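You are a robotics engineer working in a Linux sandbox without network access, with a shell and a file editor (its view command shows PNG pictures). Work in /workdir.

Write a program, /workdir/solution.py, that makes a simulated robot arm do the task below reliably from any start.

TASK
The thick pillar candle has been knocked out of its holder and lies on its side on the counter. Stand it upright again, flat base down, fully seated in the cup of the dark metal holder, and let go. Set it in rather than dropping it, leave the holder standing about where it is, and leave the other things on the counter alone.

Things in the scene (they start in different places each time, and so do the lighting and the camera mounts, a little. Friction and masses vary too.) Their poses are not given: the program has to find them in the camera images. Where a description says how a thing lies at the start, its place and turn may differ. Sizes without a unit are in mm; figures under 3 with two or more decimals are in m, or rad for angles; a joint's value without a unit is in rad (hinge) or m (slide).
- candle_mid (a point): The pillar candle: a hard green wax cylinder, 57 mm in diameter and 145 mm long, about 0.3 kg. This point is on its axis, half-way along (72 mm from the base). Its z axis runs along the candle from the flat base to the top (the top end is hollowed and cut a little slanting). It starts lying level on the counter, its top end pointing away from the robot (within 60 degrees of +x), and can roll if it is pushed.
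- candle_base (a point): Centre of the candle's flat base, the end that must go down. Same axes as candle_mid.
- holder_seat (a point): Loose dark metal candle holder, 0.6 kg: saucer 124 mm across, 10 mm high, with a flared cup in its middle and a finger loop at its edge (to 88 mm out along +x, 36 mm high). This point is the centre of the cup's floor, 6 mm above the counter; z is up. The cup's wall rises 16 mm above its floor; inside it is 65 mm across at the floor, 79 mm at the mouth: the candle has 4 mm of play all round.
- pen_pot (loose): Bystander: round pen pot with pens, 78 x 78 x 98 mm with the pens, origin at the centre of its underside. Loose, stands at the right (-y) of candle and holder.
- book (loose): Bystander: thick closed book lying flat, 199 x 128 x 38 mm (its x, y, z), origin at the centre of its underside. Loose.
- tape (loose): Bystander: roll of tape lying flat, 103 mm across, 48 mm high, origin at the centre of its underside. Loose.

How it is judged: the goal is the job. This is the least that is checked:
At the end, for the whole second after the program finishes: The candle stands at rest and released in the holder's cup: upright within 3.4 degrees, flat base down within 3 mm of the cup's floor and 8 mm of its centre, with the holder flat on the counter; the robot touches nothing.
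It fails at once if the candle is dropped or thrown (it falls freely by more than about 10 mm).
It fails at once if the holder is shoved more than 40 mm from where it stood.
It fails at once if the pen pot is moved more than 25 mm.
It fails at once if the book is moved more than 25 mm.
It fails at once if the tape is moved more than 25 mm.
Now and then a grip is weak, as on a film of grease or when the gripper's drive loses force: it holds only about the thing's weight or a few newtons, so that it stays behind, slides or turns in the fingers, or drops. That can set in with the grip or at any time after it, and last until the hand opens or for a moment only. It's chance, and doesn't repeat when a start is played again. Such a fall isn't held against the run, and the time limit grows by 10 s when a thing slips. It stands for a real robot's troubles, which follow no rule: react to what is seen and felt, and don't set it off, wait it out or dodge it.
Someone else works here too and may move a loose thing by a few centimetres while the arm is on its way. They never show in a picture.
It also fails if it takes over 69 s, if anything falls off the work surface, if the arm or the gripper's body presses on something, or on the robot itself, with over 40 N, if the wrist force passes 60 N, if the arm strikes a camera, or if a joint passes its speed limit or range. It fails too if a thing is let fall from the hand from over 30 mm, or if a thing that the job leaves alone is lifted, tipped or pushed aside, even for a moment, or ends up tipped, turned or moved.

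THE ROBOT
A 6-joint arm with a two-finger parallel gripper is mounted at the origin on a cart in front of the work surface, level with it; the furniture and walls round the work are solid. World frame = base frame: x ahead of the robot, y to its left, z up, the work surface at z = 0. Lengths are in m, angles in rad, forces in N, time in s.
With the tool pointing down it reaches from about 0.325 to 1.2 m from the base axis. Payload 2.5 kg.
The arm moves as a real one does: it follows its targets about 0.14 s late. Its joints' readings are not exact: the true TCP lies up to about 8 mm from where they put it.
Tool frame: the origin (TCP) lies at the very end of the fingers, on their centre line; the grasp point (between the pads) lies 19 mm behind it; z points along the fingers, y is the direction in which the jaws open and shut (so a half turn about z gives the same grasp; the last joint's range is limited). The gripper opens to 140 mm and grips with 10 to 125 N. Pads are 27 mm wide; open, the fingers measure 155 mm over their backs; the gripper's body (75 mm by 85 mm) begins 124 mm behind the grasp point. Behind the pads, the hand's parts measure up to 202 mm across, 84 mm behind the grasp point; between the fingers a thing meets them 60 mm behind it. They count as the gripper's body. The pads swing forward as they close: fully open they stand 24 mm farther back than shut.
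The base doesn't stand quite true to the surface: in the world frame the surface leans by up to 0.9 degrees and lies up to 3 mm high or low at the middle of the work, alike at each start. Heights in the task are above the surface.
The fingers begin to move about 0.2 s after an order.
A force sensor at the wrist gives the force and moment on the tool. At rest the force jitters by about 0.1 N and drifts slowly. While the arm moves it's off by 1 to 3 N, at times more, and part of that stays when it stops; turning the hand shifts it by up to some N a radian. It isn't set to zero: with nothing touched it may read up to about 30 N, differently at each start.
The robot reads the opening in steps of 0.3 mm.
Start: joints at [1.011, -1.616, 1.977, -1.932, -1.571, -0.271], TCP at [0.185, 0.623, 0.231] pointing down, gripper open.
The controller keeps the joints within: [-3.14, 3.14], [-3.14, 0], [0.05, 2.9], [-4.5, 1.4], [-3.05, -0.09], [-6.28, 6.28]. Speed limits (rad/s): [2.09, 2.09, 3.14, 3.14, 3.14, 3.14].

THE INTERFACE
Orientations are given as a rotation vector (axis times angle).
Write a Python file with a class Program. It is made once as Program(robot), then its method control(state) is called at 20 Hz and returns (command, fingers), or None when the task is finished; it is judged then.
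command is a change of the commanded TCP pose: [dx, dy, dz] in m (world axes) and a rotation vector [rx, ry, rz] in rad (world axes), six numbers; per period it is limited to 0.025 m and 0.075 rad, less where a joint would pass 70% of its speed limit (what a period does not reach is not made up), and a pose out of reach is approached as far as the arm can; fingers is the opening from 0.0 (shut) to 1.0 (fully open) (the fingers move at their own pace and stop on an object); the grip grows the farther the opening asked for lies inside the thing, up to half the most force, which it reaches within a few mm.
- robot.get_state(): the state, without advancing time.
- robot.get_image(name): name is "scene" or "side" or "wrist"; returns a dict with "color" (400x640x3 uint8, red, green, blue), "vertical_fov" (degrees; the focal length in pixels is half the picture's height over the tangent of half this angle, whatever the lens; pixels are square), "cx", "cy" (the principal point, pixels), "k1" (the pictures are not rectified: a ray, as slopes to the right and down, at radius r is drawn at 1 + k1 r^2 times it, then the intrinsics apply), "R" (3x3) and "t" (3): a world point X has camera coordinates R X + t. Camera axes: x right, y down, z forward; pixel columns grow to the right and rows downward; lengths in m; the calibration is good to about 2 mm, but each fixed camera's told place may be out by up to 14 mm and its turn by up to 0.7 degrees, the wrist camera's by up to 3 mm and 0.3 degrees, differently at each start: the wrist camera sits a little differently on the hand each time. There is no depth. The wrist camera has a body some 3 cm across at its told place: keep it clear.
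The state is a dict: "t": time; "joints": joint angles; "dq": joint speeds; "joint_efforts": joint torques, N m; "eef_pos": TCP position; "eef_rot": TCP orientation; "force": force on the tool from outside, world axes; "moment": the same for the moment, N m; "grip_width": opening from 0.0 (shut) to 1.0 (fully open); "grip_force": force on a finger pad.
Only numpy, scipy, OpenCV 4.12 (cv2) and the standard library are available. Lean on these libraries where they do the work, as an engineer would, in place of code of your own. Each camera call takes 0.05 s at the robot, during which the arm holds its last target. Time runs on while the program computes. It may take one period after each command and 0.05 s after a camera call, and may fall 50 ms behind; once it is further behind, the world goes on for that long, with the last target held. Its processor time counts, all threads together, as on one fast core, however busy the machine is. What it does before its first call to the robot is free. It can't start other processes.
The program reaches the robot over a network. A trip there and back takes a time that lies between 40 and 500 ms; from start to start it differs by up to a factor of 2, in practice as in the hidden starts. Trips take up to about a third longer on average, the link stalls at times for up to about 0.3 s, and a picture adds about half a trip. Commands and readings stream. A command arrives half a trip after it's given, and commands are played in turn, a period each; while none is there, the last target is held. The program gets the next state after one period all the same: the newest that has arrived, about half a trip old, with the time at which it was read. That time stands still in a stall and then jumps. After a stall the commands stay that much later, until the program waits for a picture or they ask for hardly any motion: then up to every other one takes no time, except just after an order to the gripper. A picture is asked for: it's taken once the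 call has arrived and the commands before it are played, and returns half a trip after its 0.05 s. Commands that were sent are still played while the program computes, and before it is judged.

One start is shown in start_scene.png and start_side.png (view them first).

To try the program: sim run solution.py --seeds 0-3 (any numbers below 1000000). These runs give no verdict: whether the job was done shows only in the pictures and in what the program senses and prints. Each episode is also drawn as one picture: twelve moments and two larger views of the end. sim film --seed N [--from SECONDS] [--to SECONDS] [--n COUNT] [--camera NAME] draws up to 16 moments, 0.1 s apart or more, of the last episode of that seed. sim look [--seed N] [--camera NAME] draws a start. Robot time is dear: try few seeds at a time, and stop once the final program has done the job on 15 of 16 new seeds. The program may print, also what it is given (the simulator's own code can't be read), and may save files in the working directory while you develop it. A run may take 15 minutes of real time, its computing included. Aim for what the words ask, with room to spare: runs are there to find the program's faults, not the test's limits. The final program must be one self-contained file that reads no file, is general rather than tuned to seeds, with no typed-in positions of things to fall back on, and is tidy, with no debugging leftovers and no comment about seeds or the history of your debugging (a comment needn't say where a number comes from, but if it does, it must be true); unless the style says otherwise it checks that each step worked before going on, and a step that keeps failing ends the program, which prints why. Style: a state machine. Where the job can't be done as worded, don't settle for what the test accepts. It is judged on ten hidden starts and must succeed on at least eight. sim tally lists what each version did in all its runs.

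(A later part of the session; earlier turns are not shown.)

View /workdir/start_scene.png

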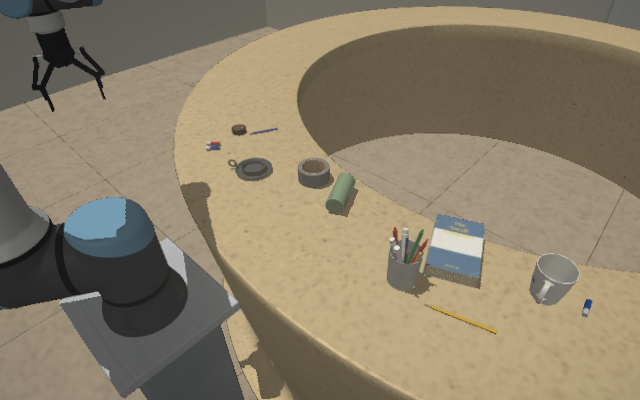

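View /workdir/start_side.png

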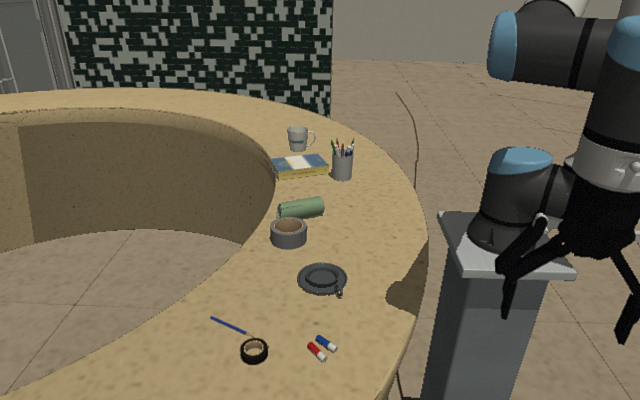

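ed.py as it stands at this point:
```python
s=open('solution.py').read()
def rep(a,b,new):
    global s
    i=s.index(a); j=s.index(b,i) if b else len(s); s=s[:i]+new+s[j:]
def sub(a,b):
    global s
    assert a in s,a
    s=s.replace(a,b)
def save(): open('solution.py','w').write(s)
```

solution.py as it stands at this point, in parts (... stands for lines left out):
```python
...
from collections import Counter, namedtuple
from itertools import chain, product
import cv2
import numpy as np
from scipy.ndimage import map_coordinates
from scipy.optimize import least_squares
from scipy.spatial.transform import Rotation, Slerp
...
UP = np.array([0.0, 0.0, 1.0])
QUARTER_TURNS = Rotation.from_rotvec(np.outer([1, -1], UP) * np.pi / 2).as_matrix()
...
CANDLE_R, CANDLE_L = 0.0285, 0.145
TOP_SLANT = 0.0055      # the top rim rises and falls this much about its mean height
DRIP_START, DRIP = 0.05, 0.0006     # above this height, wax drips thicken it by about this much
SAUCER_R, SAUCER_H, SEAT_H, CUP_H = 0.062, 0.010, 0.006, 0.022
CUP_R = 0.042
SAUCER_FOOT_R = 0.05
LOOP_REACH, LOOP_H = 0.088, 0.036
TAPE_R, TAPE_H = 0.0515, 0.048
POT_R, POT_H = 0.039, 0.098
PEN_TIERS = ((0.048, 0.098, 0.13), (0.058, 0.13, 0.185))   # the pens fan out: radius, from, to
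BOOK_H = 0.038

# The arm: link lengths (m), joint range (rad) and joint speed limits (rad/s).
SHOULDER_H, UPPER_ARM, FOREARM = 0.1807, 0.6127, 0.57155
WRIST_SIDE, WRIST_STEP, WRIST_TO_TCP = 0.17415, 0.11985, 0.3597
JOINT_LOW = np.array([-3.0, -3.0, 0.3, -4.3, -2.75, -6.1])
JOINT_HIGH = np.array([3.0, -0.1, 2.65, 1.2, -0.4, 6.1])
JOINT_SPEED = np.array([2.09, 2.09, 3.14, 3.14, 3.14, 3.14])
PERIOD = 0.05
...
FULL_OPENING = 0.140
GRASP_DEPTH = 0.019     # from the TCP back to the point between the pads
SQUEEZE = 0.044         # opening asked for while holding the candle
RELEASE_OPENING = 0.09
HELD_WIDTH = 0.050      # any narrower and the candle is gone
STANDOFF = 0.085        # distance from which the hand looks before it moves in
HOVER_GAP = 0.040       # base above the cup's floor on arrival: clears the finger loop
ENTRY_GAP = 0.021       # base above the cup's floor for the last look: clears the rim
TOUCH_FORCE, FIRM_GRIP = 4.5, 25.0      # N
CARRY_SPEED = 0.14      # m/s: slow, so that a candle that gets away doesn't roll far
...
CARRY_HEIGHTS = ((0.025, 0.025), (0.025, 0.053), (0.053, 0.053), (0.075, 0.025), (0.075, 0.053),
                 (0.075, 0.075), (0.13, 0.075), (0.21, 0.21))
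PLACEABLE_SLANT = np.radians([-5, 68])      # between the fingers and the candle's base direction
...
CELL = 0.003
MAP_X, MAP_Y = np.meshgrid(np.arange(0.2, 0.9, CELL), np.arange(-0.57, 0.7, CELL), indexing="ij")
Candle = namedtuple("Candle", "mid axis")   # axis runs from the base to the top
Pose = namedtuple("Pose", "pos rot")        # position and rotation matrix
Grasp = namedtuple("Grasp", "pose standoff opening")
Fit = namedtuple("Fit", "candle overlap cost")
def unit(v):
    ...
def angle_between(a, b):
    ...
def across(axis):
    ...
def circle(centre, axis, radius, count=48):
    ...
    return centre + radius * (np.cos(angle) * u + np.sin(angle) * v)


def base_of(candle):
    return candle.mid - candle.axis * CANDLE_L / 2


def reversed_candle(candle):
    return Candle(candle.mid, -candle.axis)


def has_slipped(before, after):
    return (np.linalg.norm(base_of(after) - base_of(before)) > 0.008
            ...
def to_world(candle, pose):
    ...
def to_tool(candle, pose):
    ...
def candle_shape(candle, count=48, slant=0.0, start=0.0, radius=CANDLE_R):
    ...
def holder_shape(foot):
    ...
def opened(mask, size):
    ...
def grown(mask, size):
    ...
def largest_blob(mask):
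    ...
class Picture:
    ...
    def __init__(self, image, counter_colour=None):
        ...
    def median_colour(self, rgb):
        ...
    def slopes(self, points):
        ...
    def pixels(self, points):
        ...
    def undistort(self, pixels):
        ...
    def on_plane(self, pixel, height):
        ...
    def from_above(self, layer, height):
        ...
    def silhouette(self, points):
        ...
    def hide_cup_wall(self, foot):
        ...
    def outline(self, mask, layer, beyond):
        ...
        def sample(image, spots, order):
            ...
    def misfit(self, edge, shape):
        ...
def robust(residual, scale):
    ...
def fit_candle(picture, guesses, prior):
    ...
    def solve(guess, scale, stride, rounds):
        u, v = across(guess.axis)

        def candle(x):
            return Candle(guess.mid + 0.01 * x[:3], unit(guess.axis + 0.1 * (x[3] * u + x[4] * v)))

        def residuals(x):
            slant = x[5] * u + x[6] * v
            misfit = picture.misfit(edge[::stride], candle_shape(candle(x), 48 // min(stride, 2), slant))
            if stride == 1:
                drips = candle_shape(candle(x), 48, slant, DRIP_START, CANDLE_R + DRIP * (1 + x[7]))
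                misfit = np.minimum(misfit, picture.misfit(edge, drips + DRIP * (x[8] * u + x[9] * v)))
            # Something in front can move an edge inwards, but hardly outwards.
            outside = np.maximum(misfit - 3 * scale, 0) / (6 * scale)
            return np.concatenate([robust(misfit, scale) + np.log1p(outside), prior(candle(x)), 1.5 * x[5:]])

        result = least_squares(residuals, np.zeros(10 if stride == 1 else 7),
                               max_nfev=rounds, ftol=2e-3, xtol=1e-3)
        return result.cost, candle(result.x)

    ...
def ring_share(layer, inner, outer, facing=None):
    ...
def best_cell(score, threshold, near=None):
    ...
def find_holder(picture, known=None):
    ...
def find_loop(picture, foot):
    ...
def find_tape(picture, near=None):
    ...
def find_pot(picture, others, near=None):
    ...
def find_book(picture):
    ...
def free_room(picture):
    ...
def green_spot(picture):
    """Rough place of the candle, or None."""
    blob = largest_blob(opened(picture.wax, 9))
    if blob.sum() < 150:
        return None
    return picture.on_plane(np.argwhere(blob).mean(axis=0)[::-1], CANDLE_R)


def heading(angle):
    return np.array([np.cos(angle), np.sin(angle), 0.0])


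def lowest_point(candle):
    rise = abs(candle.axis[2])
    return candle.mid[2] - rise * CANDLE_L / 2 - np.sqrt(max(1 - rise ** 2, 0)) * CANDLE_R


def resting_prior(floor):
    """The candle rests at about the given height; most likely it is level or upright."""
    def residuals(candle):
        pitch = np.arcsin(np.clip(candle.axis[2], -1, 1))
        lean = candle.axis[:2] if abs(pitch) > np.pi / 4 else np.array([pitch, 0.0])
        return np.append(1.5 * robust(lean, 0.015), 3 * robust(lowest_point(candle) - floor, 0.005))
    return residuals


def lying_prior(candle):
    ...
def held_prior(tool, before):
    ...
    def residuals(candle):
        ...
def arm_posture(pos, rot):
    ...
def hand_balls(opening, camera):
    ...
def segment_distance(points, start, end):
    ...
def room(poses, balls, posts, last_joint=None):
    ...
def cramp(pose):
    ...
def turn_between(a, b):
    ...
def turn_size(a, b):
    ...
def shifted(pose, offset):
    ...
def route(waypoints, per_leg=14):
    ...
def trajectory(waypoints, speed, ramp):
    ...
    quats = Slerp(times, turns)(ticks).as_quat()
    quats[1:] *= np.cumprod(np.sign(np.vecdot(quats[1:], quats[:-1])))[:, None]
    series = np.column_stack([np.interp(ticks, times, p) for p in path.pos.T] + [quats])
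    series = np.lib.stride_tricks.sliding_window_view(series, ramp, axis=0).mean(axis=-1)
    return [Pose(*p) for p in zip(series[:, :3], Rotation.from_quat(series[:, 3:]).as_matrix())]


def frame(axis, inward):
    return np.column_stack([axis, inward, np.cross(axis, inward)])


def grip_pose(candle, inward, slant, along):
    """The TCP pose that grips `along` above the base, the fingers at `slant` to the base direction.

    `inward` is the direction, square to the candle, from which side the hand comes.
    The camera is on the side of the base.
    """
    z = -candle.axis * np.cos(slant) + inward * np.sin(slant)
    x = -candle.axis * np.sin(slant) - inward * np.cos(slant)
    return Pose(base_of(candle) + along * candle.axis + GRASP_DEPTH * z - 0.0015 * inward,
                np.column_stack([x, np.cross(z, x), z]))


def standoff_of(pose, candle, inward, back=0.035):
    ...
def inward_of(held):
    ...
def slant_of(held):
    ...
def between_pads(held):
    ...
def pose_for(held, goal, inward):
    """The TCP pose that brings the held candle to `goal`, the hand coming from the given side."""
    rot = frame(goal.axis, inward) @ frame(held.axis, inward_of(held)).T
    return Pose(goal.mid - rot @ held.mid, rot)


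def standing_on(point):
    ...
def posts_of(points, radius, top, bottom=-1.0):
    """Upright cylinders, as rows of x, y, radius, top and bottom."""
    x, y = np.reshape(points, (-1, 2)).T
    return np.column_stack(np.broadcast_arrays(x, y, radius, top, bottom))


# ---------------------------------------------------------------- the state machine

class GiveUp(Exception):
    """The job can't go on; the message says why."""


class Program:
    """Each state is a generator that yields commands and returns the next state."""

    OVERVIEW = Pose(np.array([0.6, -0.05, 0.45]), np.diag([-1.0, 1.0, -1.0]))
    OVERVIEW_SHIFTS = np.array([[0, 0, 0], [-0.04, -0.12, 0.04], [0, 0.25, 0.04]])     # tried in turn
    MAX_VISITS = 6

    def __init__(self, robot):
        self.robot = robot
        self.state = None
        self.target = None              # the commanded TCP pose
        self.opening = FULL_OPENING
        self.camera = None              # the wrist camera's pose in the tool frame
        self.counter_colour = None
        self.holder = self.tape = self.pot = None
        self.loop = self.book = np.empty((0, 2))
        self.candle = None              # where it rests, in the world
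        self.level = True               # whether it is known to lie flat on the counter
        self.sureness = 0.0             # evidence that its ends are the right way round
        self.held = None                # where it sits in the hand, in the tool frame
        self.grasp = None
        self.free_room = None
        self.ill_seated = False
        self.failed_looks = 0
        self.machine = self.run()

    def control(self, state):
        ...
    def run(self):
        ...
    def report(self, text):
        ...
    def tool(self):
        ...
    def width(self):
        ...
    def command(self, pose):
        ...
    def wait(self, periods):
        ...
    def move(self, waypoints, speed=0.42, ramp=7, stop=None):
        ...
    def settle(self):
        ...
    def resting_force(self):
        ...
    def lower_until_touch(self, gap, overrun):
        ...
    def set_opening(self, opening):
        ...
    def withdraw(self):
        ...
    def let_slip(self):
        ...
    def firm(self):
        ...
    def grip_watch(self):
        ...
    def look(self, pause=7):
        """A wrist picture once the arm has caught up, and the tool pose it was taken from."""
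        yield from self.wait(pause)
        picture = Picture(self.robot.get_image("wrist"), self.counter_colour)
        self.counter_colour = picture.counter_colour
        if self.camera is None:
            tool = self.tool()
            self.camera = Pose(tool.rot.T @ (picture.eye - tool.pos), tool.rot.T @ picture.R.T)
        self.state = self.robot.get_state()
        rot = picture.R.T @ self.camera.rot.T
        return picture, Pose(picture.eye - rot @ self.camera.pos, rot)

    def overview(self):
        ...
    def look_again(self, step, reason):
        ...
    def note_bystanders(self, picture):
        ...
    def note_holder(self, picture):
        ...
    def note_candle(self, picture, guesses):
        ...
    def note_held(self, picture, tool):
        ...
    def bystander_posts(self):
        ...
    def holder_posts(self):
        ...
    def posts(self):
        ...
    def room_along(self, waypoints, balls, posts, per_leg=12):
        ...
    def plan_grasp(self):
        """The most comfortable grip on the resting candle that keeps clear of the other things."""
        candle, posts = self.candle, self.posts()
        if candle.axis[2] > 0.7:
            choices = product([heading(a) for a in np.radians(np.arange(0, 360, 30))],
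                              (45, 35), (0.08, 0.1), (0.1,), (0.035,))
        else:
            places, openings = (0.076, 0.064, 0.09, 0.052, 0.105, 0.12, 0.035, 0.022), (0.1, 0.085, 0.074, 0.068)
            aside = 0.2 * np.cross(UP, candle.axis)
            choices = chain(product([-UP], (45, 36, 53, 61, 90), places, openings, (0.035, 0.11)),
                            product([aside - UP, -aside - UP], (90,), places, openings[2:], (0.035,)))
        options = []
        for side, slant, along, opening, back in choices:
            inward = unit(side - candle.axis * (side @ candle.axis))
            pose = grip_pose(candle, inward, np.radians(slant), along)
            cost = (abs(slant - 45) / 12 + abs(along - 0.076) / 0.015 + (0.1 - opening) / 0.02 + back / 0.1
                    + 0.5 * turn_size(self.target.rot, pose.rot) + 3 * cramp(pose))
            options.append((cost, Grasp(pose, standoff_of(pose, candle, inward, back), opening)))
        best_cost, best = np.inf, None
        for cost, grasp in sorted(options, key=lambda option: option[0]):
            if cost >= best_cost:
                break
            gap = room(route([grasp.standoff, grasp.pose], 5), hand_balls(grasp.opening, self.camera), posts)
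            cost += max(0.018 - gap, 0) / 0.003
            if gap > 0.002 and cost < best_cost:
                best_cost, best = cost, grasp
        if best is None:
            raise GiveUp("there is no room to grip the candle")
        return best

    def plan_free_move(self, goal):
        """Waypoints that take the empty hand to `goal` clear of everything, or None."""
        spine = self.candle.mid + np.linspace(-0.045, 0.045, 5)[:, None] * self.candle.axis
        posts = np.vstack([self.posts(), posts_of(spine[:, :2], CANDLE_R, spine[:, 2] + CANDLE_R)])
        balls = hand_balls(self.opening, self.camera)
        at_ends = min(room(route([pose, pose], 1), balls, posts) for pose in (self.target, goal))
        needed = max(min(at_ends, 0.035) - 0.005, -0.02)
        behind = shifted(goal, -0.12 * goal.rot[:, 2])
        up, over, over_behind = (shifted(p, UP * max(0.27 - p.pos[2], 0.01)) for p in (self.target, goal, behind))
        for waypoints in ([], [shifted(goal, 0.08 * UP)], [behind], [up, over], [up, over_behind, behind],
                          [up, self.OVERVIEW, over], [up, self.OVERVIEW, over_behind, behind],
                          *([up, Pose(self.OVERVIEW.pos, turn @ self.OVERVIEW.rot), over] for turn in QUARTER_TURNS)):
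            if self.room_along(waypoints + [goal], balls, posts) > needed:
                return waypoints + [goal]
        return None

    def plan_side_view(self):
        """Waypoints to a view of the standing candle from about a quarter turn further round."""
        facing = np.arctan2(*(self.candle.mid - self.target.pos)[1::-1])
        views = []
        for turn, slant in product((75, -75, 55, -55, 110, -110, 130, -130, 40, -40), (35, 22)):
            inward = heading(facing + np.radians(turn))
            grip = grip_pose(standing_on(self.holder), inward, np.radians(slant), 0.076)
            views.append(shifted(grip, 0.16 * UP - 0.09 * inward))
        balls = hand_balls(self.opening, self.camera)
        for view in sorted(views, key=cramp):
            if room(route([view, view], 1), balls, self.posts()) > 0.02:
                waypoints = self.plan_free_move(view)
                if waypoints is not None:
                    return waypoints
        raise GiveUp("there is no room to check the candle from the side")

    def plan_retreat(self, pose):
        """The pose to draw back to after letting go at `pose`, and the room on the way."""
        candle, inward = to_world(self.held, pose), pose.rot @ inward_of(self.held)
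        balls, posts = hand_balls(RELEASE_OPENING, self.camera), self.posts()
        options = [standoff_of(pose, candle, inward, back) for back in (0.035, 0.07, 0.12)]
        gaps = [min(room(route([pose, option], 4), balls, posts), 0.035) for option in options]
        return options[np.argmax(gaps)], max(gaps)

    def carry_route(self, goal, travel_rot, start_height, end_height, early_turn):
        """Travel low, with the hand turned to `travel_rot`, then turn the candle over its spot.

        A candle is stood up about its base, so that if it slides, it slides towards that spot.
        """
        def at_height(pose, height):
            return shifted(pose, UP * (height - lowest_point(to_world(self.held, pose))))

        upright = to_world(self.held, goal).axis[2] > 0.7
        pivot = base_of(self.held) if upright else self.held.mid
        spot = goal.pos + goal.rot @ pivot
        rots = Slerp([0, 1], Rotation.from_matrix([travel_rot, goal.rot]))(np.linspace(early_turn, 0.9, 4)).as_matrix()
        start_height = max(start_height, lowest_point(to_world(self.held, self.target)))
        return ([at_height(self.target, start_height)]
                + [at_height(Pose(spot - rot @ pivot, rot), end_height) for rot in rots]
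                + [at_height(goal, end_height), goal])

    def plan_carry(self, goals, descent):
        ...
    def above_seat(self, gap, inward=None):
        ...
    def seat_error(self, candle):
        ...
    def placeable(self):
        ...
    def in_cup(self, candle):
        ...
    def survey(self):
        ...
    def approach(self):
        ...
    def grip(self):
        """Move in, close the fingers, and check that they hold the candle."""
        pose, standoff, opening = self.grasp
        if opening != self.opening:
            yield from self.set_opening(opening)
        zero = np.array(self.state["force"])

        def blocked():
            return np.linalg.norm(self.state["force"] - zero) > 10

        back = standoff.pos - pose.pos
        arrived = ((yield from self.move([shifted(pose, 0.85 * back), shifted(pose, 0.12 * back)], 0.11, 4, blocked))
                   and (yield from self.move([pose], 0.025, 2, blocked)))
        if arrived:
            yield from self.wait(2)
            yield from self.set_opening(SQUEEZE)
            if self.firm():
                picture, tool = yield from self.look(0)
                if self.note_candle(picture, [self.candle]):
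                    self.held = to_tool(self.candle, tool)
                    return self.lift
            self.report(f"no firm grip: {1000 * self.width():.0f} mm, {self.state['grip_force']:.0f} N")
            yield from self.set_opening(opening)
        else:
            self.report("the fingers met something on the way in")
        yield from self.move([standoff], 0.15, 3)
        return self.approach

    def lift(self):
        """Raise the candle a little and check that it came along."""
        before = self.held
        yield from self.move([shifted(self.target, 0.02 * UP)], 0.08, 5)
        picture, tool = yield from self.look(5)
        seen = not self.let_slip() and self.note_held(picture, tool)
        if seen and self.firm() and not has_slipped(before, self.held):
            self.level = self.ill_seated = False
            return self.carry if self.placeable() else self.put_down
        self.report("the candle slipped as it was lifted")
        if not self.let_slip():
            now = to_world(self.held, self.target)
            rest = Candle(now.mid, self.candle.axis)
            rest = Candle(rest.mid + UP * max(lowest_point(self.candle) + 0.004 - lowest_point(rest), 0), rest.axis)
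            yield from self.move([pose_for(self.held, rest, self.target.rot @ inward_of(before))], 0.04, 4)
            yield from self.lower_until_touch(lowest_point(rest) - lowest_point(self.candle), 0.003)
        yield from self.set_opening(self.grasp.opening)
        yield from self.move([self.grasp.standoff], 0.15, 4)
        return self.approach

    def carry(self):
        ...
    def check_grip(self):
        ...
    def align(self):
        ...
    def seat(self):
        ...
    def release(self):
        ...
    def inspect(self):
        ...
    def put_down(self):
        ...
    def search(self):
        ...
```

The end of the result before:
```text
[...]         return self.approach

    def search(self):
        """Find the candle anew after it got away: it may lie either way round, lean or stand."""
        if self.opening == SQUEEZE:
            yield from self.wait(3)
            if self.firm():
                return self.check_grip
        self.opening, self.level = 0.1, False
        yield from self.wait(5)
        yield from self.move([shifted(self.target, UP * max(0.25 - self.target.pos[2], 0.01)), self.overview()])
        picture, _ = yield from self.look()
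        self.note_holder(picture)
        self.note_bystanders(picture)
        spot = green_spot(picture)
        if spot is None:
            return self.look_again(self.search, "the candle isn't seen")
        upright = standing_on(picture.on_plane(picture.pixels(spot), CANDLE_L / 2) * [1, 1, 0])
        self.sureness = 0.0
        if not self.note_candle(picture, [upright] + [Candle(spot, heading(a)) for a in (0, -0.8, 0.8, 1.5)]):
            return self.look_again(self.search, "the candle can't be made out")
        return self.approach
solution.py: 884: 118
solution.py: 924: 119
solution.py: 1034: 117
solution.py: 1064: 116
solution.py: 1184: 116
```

```bash
cd /workdir; export OMP_NUM_THREADS=1; python3 - <<'E'
import ed
from ed import *
rep("        for view in sorted(views, key=cramp):","    def plan_retreat",'''        best = None
        for view in sorted(views, key=cramp):
            clear = room(route([view, view], 1), balls, self.posts()) > 0.02
            waypoints = self.plan_free_move(view) if clear else None
            if waypoints is not None and (best is None or len(waypoints) < len(best)):
                best = waypoints
                if len(best) <= 3:
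                    break
        if best is None:
            raise GiveUp("there is no room to check the candle from the side")
        return best

''')
sub('''            self.level = self.ill_seated = False
''','''            self.level = self.ill_seated = False
            self.note_bystanders(picture)
''')
sub('''        self.counter_colour = picture.counter_colour
''','''        self.state, self.counter_colour = self.robot.get_state(), picture.counter_colour
''')
sub('''        self.state = self.robot.get_state()
        rot =''','''        rot =''')
s=ed.s; i=s.index("def heading(");j=s.index("def resting_prior"); blk=s[i:j]; ed.s=s[:i]+s[j:]
sub("def reversed_candle",blk+"def reversed_candle")
sub("            places, openings = (0.076, 0.064, 0.09, 0.052, 0.105, 0.12, 0.035, 0.022), (0.1, 0.085, 0.074, 0.068)","            places = (0.076, 0.064, 0.09, 0.052, 0.105, 0.12, 0.035, 0.022)\n            openings = (0.1, 0.085, 0.074, 0.068)")
sub('''        for waypoints in ([], [shifted(goal, 0.08 * UP)], [behind], [up, over], [up, over_behind, behind],
                          [up, self.OVERVIEW, over], [up, self.OVERVIEW, over_behind, behind],
                          *([up, Pose(self.OVERVIEW.pos, turn @ self.OVERVIEW.rot), over] for turn in QUARTER_TURNS)):''','''        detours = [[], [shifted(goal, 0.08 * UP)], [behind], [up, over], [up, over_behind, behind],
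                   [up, self.OVERVIEW, over], [up, self.OVERVIEW, over_behind, behind]]
        detours += [[up, Pose(self.OVERVIEW.pos, turn @ self.OVERVIEW.rot), over] for turn in QUARTER_TURNS]
        for waypoints in detours:''')
sub("        rots = Slerp([0, 1], Rotation.from_matrix([travel_rot, goal.rot]))(np.linspace(early_turn, 0.9, 4)).as_matrix()","        turning = Slerp([0, 1], Rotation.from_matrix([travel_rot, goal.rot]))\n        rots = turning(np.linspace(early_turn, 0.9, 4)).as_matrix()")
sub('''        arrived = ((yield from self.move([shifted(pose, 0.85 * back), shifted(pose, 0.12 * back)], 0.11, 4, blocked))
''','''        way_in = [shifted(pose, share * back) for share in (0.85, 0.12)]
        arrived = ((yield from self.move(way_in, 0.11, 4, blocked))
''')
rep("            now = to_world(self.held, self.target)\n            rest","        yield from self.set_opening(self.grasp.opening)",'''            aloft = Candle(to_world(self.held, self.target).mid, self.candle.axis)
            height = aloft.mid[2] - self.candle.mid[2]
            gap = max(height, 0.004)
            aloft = Candle(aloft.mid + UP * (gap - height), aloft.axis)
            yield from self.move([pose_for(self.held, aloft, self.target.rot @ inward_of(before))], 0.04, 4)
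            yield from self.lower_until_touch(gap, 0.003)
''')
sub("        self.grasp = None\n        self.free_room = None\n        self.ill_seated = False\n","        self.grasp = None\n        self.free_room = None           # map of the bare counter, for putting the candle down\n        self.ill_seated = False         # in the cup, but found leaning or off centre\n")
sub("# The arm: link lengths (m), joint range (rad) and joint speed limits (rad/s).","# The arm: link lengths (m), the joint range used (rad) and the joint speed limits (rad/s).")
sub('''        u, v = across(guess.axis)

        def candle(x):''','''        """Unknowns: place (3), lean (2), the top's slant (2) and, in the finest pass, the drips (3)."""
        u, v = across(guess.axis)

        def candle(x):''')
sub('''    """Each state is a generator that yields commands and returns the next state."""''','''    """Each state is a generator that yields commands and returns the next state.

    The usual order is survey, approach, grip, lift, carry, align, seat, release, inspect.
    When the grip fails, check_grip, put_down and search lead back into it.
    """''')
sub('''def frame(axis, inward):''','''def frame(axis, inward):''')
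sub("from which side the hand comes","in which the hand comes at it")
sub("the hand coming from the given side","the hand facing `inward`")
save()
E
awk 'length>116{print FNR": "length}' solution.py; cat > t8.py <<'E'
import pickle,glob
from solution import *
mx=[]
for f in sorted(glob.glob('data/run*'))[3:]:
    ims=pickle.load(open(f,'rb'))[1]; P=Picture(ims[0][1]); p=Program(None); p.note_holder(P); p.book=find_book(P); p.note_bystanders(P); a,b=p.tape,p.pot
    for im in ims[1:5]:
        p.note_bystanders(Picture(im[1],P.counter_colour)); mx.append((np.linalg.norm(p.tape-a),np.linalg.norm(p.pot-b)))
print(np.sort(mx,0)[-8:].round(3))
E
python3 t8.py & python3 synth.py | grep -v early; wait
```

```text
[[0.    0.003]
 [0.    0.003]
 [0.    0.004]
 [0.    0.004]
 [0.003 0.004]
 [0.003 0.004]
 [0.003 0.006]
 [0.004 0.009]]
there is no room to check the candle from the side [0.41 0.14 0.03] [0.92 0.4  0.  ] [ 0.44 -0.16  0.  ] [ 0.39 -0.43] [0.61 0.06]
there is no room to check the candle from the side [0.46 0.04 0.03] [0.42 0.91 0.  ] [ 0.53 -0.22  0.  ] [ 0.46 -0.42] [ 0.65 -0.01]
('h', np.float64(0.025), np.float64(0.053)) 115
('h', np.float64(0.053), np.float64(0.053)) 14
('h', np.float64(0.075), np.float64(0.053)) 16
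('h', np.float64(0.075), np.float64(0.075)) 4
('side', 1) 140
('side', 2) 5
('side', 3) 2
('slant', 45) 126
('slant', 53) 19
('slant', 61) 4
('slant', 90) 1
putdown 1
there is no room to check the candle from the side 2
0.28280342139597303 0.6318654330000015 3.765771812080536 6.15
```

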